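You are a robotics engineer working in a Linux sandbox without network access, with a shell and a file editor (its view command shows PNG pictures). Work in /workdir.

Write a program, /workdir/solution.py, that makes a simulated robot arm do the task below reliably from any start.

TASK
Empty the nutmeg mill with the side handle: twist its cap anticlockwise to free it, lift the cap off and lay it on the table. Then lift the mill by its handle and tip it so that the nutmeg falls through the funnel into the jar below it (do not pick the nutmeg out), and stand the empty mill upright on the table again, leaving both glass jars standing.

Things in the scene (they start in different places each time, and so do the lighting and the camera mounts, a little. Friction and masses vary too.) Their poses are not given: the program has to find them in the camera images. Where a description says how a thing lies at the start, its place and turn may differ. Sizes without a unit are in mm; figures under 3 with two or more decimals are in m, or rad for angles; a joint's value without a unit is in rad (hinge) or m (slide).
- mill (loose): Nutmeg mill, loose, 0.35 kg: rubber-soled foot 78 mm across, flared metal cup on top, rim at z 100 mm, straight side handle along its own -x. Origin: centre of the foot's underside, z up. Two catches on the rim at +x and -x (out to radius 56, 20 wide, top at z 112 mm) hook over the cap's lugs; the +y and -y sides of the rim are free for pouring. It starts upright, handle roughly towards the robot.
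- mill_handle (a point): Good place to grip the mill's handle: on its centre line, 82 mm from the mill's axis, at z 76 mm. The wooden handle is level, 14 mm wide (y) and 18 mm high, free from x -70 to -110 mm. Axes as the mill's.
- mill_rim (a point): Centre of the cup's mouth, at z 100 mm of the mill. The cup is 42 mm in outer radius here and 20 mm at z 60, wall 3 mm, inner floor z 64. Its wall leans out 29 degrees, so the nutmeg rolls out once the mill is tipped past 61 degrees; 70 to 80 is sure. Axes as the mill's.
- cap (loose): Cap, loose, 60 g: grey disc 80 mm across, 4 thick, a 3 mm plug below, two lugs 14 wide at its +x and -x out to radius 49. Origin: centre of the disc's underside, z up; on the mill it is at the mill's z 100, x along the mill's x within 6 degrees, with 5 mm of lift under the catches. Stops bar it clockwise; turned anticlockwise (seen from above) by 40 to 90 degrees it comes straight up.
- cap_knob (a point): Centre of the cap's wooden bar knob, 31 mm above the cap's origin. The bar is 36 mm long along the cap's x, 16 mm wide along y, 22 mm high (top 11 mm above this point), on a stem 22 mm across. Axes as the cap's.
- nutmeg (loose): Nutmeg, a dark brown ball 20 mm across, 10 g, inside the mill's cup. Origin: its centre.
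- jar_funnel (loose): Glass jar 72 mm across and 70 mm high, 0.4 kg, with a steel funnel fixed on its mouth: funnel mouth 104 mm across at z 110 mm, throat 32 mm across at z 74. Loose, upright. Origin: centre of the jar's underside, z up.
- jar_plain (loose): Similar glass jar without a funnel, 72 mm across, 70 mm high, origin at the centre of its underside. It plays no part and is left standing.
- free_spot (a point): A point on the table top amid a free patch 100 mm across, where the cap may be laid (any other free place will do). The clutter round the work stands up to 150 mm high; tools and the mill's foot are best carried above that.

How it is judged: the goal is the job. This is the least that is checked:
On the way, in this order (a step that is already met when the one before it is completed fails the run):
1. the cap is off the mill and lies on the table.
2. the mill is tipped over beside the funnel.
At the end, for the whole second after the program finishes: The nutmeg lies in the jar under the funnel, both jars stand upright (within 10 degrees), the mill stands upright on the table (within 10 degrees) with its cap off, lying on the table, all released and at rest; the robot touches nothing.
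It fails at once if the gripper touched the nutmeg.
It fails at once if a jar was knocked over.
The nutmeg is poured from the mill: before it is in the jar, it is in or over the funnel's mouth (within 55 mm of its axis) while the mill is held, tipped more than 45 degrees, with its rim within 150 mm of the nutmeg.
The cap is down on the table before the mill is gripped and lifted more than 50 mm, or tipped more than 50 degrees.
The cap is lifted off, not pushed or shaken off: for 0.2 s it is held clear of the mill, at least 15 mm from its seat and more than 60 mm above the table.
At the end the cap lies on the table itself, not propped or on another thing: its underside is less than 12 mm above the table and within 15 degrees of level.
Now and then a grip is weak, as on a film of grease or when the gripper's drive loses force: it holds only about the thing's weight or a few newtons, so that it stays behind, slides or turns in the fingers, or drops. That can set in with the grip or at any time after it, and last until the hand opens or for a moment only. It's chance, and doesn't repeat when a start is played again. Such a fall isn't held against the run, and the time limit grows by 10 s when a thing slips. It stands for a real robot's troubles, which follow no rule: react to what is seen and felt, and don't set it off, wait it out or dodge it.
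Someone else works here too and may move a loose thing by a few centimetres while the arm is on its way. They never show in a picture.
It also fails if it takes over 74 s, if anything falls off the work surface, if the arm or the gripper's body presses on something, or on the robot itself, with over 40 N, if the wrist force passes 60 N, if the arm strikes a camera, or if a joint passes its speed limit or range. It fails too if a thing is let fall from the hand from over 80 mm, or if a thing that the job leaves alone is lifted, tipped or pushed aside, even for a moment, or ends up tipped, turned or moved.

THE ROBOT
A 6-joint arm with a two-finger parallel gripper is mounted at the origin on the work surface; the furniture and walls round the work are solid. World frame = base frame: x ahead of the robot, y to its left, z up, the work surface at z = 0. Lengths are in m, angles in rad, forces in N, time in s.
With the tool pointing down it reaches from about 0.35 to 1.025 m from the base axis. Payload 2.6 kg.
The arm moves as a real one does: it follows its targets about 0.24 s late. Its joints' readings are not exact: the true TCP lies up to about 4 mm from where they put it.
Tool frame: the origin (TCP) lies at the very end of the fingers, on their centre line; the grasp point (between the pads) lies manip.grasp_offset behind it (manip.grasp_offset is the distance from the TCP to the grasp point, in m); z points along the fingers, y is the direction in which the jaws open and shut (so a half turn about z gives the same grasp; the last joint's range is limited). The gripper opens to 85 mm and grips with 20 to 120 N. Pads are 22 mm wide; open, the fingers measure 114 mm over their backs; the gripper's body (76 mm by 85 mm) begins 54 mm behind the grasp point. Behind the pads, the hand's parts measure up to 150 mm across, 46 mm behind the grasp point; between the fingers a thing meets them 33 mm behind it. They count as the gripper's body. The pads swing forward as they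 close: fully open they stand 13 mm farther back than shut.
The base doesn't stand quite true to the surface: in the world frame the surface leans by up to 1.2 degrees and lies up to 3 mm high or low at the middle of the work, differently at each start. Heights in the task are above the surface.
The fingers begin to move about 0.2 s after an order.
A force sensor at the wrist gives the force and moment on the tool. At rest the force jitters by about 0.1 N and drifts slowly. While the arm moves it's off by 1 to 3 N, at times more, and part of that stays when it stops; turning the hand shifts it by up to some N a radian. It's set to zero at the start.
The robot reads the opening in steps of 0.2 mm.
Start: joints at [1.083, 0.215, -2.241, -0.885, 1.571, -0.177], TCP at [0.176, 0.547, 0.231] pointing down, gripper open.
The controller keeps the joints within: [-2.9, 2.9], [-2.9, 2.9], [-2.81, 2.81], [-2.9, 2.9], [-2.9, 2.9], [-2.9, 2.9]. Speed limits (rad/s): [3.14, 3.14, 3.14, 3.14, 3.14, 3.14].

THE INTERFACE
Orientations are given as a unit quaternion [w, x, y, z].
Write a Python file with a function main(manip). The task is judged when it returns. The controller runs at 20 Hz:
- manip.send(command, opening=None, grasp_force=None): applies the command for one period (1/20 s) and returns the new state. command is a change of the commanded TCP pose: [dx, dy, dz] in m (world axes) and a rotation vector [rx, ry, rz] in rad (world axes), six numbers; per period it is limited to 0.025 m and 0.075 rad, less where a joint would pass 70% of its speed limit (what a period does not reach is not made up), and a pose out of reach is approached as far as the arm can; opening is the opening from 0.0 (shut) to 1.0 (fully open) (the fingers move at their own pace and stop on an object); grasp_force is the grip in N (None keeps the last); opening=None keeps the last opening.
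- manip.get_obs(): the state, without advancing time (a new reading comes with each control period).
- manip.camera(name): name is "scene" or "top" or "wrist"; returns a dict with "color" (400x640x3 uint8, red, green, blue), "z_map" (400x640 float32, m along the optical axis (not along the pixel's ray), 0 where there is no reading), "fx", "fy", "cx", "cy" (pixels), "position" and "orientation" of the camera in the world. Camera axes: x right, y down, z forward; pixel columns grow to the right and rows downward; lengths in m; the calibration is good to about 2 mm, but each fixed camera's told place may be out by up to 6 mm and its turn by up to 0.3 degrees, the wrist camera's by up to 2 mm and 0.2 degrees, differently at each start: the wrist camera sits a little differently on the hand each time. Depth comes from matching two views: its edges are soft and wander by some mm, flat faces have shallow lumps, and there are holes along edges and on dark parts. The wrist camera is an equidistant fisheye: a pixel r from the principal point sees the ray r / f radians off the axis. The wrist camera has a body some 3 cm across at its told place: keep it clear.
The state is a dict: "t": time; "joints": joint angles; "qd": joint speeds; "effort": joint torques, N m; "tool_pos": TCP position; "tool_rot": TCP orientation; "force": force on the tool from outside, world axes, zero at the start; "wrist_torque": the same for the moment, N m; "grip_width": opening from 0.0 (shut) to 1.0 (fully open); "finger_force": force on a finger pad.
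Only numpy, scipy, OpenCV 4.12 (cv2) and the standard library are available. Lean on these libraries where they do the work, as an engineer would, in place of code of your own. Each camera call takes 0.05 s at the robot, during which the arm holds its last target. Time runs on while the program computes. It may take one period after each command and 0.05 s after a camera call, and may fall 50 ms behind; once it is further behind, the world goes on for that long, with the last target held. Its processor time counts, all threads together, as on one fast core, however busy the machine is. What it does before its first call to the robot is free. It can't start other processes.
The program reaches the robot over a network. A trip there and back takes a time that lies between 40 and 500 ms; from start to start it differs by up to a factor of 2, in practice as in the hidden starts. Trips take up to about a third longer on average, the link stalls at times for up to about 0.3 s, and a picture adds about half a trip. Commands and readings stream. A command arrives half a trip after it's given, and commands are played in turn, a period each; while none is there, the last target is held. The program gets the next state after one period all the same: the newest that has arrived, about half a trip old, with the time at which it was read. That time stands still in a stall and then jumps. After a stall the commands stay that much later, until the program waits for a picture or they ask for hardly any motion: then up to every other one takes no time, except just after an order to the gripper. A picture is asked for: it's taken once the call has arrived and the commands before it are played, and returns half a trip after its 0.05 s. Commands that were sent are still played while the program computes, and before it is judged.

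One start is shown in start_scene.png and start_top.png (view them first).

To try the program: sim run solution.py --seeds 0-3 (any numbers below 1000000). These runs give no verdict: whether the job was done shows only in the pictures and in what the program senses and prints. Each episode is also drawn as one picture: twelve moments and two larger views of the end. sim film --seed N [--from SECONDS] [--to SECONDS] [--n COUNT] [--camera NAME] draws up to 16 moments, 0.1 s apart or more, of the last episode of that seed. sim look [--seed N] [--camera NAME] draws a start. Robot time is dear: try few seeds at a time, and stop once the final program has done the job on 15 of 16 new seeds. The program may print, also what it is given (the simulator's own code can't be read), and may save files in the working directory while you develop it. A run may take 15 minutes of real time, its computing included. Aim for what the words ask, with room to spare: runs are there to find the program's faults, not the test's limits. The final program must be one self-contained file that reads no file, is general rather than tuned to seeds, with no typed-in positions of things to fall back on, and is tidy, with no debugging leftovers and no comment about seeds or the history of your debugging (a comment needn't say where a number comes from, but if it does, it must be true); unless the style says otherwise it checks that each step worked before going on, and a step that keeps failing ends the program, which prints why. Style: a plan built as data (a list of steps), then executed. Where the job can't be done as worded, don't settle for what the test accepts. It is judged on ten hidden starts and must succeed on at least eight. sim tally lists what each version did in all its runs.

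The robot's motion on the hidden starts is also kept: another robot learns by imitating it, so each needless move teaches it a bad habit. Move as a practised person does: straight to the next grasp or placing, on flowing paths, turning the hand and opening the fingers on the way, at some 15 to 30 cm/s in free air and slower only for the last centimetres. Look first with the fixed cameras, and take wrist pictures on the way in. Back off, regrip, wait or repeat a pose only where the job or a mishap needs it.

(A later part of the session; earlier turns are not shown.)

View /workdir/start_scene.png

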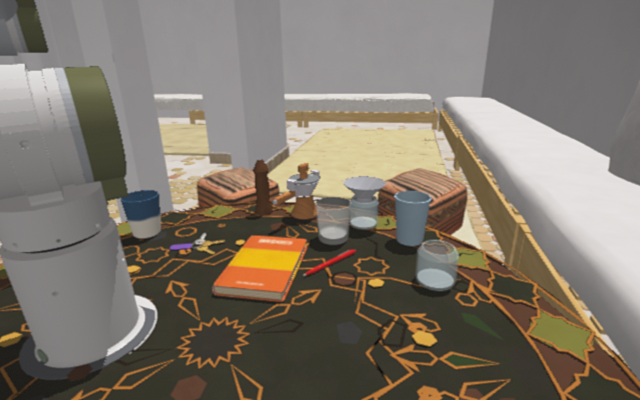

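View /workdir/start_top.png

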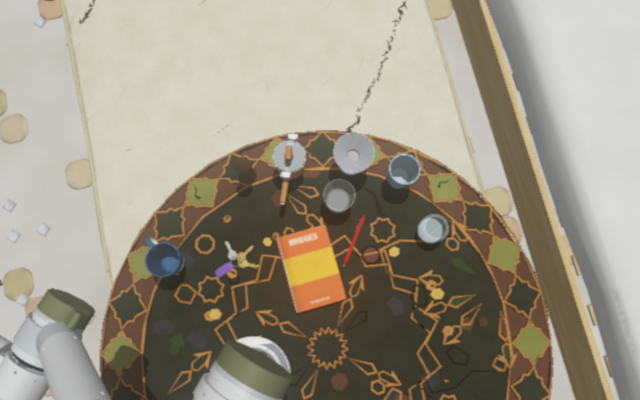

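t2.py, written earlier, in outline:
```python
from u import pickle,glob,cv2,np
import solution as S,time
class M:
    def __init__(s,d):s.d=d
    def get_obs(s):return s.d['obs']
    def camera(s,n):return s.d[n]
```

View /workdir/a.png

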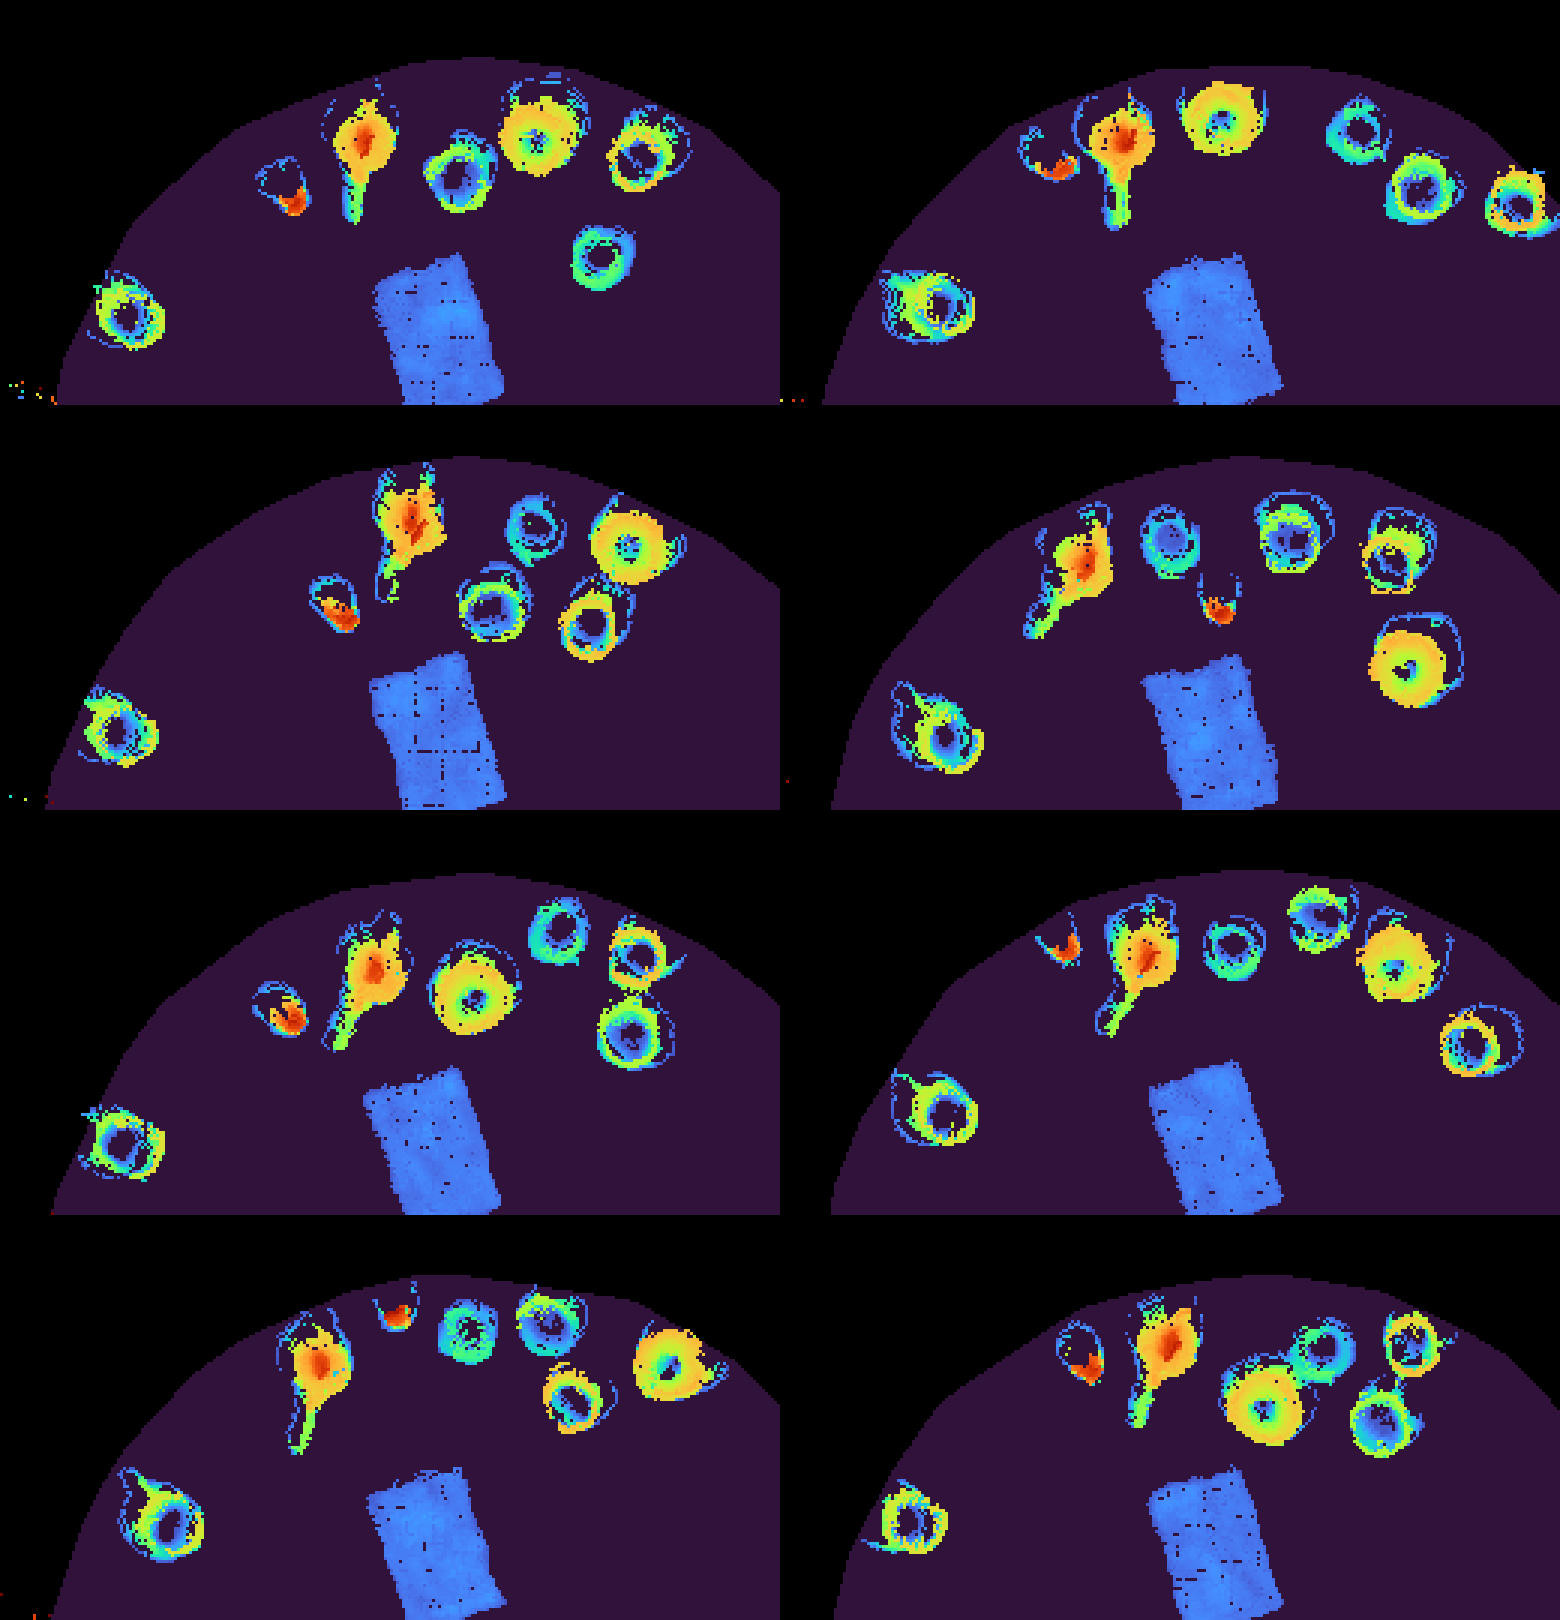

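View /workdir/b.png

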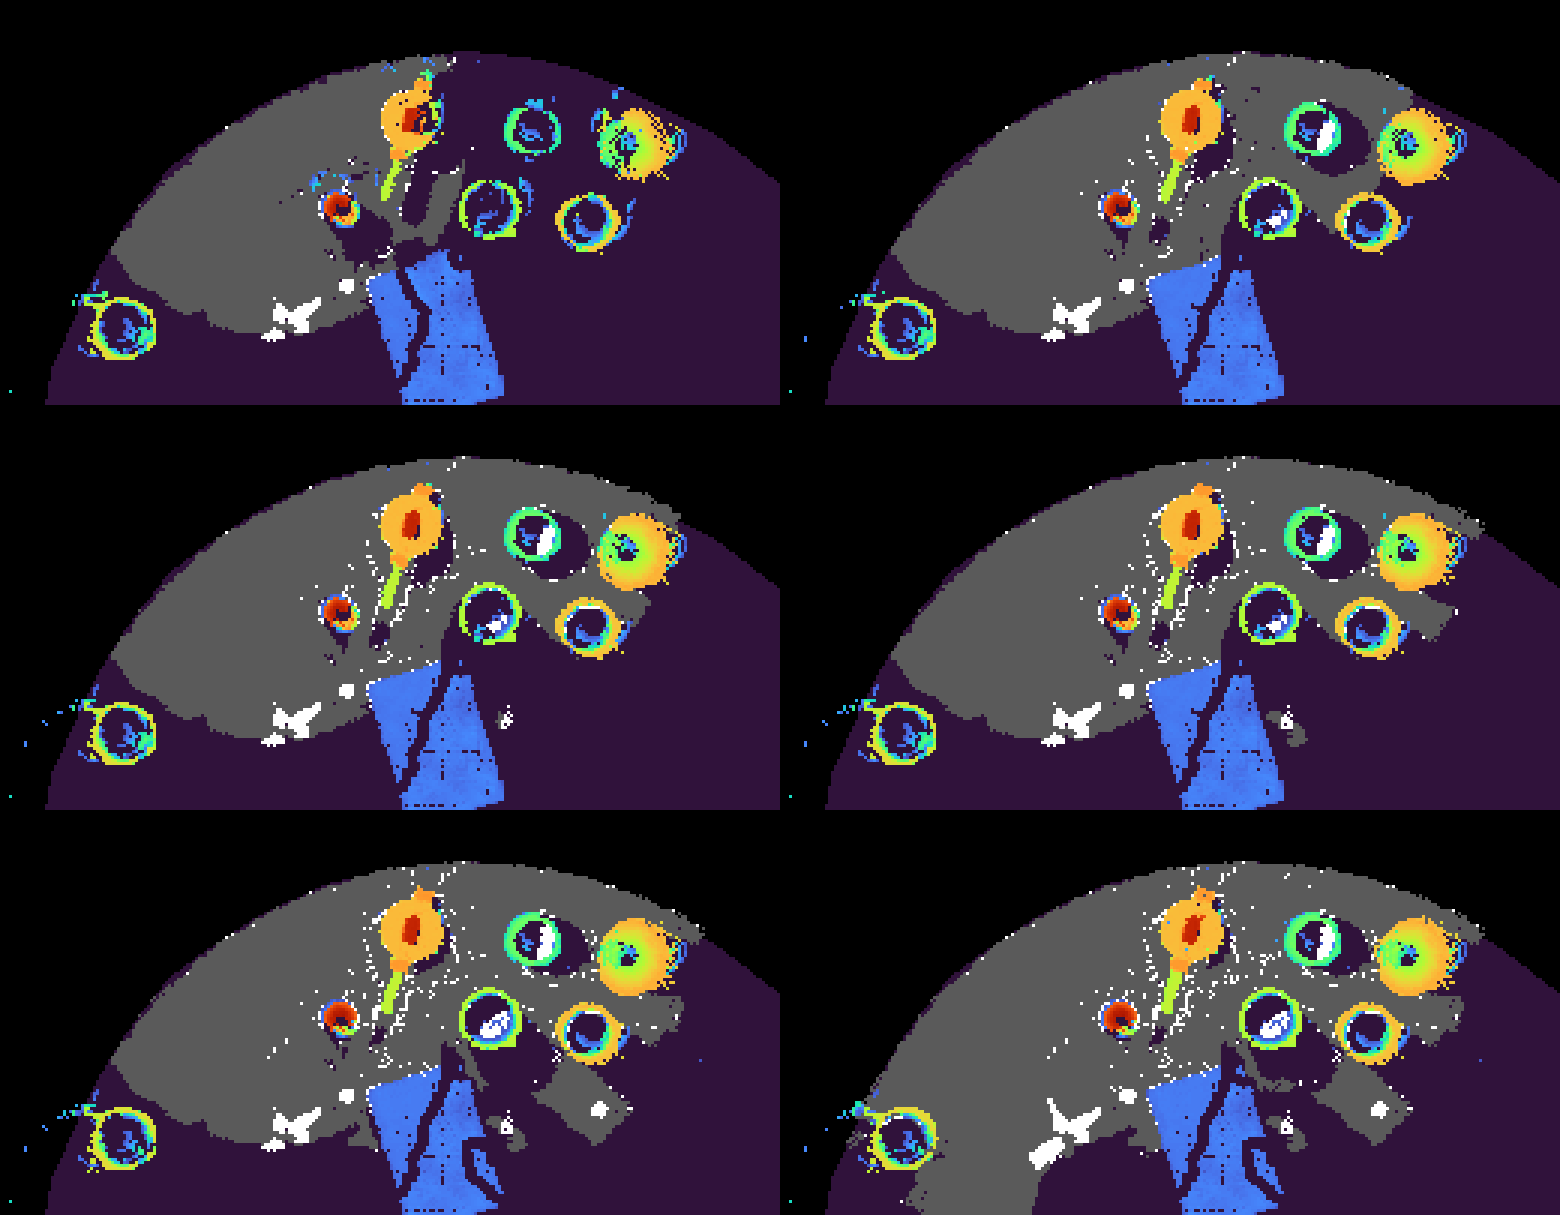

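```bash
cd /workdir; cat > t3.py <<'E'
from t2 import *
log,pics=pickle.load(open('data/ex.pkl','rb'));d={'obs':pics[0][3]};a=S.Arm(M(d));ims=[]
for tag,n,c,o in pics:
    if n!='wrist' or tag in('free',):continue
    d['wrist']=c;v=S.View(a,'wrist');P=v.standing(v.sharp)
    L=S.Rotation.from_euler('z',.315).apply(P-[.5605,-.110,0]);r=np.hypot(L[:,0],L[:,1])
    f=lambda m:round(1e3*np.median(L[m,2]),1)
    print(tag,'disc',f((r>.022)&(r<.035)&(L[:,2]>.09)),'knob',f((r<.005)&(L[:,2]>.13)),'catch',f((abs(abs(L[:,0])-.05)<.003)&(abs(L[:,1])<.006)&(L[:,2]>.1)),'handle',f((abs(L[:,0]+.09)<.015)&(abs(L[:,1])<.003)&(L[:,2]>.07)))
    im=np.zeros((400,800,3),np.uint8);k=(abs(L[:,1])<.05)&(L[:,0]>-.13)&(L[:,0]<.068)&(L[:,2]>.06);L=L[k];L=L[np.argsort(L[:,2])]
    col=cv2.applyColorMap(((L[:,2]*1e3%25)*10).astype(np.uint8)[:,None],cv2.COLORMAP_TURBO)[:,0]
    for p,cc in zip(L,col):cv2.circle(im,(int((p[0]+.13)*4000),int((.05-p[1])*4000)),2,cc.tolist(),-1)
    ims.append(im)
    for band in(.003,.005,.008):
        b=L[(np.hypot(L[:,0],L[:,1])<.028)&(L[:,2]>.1448-band)];rc=cv2.minAreaRect((b[:,:2]*1e3).astype(np.float32));ax=np.linalg.eigh(np.cov(b[:,:2].T))[1]
        print('   ',band,len(b),np.round(rc[0],1),np.round(rc[1],1),round((rc[2]+45)%90-45,1),round(np.degrees(np.arctan(ax[1,1]/ax[0,1])),1),(b.mean(0)*1e3).round(1))
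cv2.imwrite('a.png',np.vstack([np.hstack(ims[i:i+2]) for i in(0,2,4)]))
E
python3 t3.py
```

View /workdir/a.png

```text
moving disc 106.8 knob 144.3 catch 114.6 handle 87.1
    0.003 83 [-2.4  2.7] [29.3 12.2] 1.9 3.9 [ -2.6   3.5 143.8]
    0.005 97 [-1.4  2.6] [31.3 13. ] 2.5 2.5 [ -2.5   3.9 143.4]
    0.008 109 [-1.3  2.7] [14.7 31.7] -2.0 0.2 [ -2.3   4.2 142.8]
z26 disc 106.9 knob 144.7 catch 114.9 handle 87.5
    0.003 144 [-0.7  0.8] [33.6 12.3] 5.9 7.2 [  0.7   0.7 144.3]
    0.005 157 [-0.3  1.3] [34.5 13.4] 5.4 6.7 [  1.1   1.1 144.1]
    0.008 157 [-0.3  1.3] [34.5 13.4] 5.4 6.7 [  1.1   1.1 144.1]
z20 disc 106.9 knob 145.1 catch 114.9 handle 87.1
    0.003 234 [-0.5  0.1] [33.3 12.5] 2.1 1.4 [  0.2   0.3 144.4]
    0.005 245 [-0.3  0.3] [33.8 12.7] 2.1 2.4 [  0.7   0.5 144.2]
    0.008 253 [-0.1  0.3] [34.1 12.7] 2.1 2.7 [  1.2   0.6 144. ]
z165 disc 106.9 knob 144.8 catch 114.9 handle 87.8
    0.003 337 [2.4 7.7] [36.3 31.3] -16.7 4.4 [  0.4   0.8 144.7]
    0.005 351 [-1.6 10.6] [33.4 34.5] 3.8 4.4 [  0.8   0.8 144.6]
    0.008 359 [-1.5 10.6] [33.5 34.5] 3.8 4.2 [  1.1   0.8 144.4]
handle disc 106.7 knob 144.7 catch 114.9 handle 87.5
    0.003 317 [-1.4 -0.2] [33.2 13.3] 2.9 5.4 [ -1.5  -0.3 144.3]
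    0.005 323 [-0.8 -0.2] [34.4 13.5] 8.0 6.1 [ -1.6  -0.4 144.3]
    0.008 323 [-0.8 -0.2] [34.4 13.5] 8.0 6.1 [ -1.6  -0.4 144.3]
fun disc 106.5 knob 144.5 catch 114.5 handle 87.4
    0.003 125 [-0.8 -0.8] [30.5 12.2] 1.2 1.1 [ -2.   -0.9 144. ]
    0.005 142 [-0.4 -1.4] [31.3 13.5] 1.6 3.2 [ -1.6  -1.2 143.7]
    0.008 148 [-0.4 -1.4] [31.3 13.5] 1.6 2.8 [ -1.5  -1.4 143.5]
```

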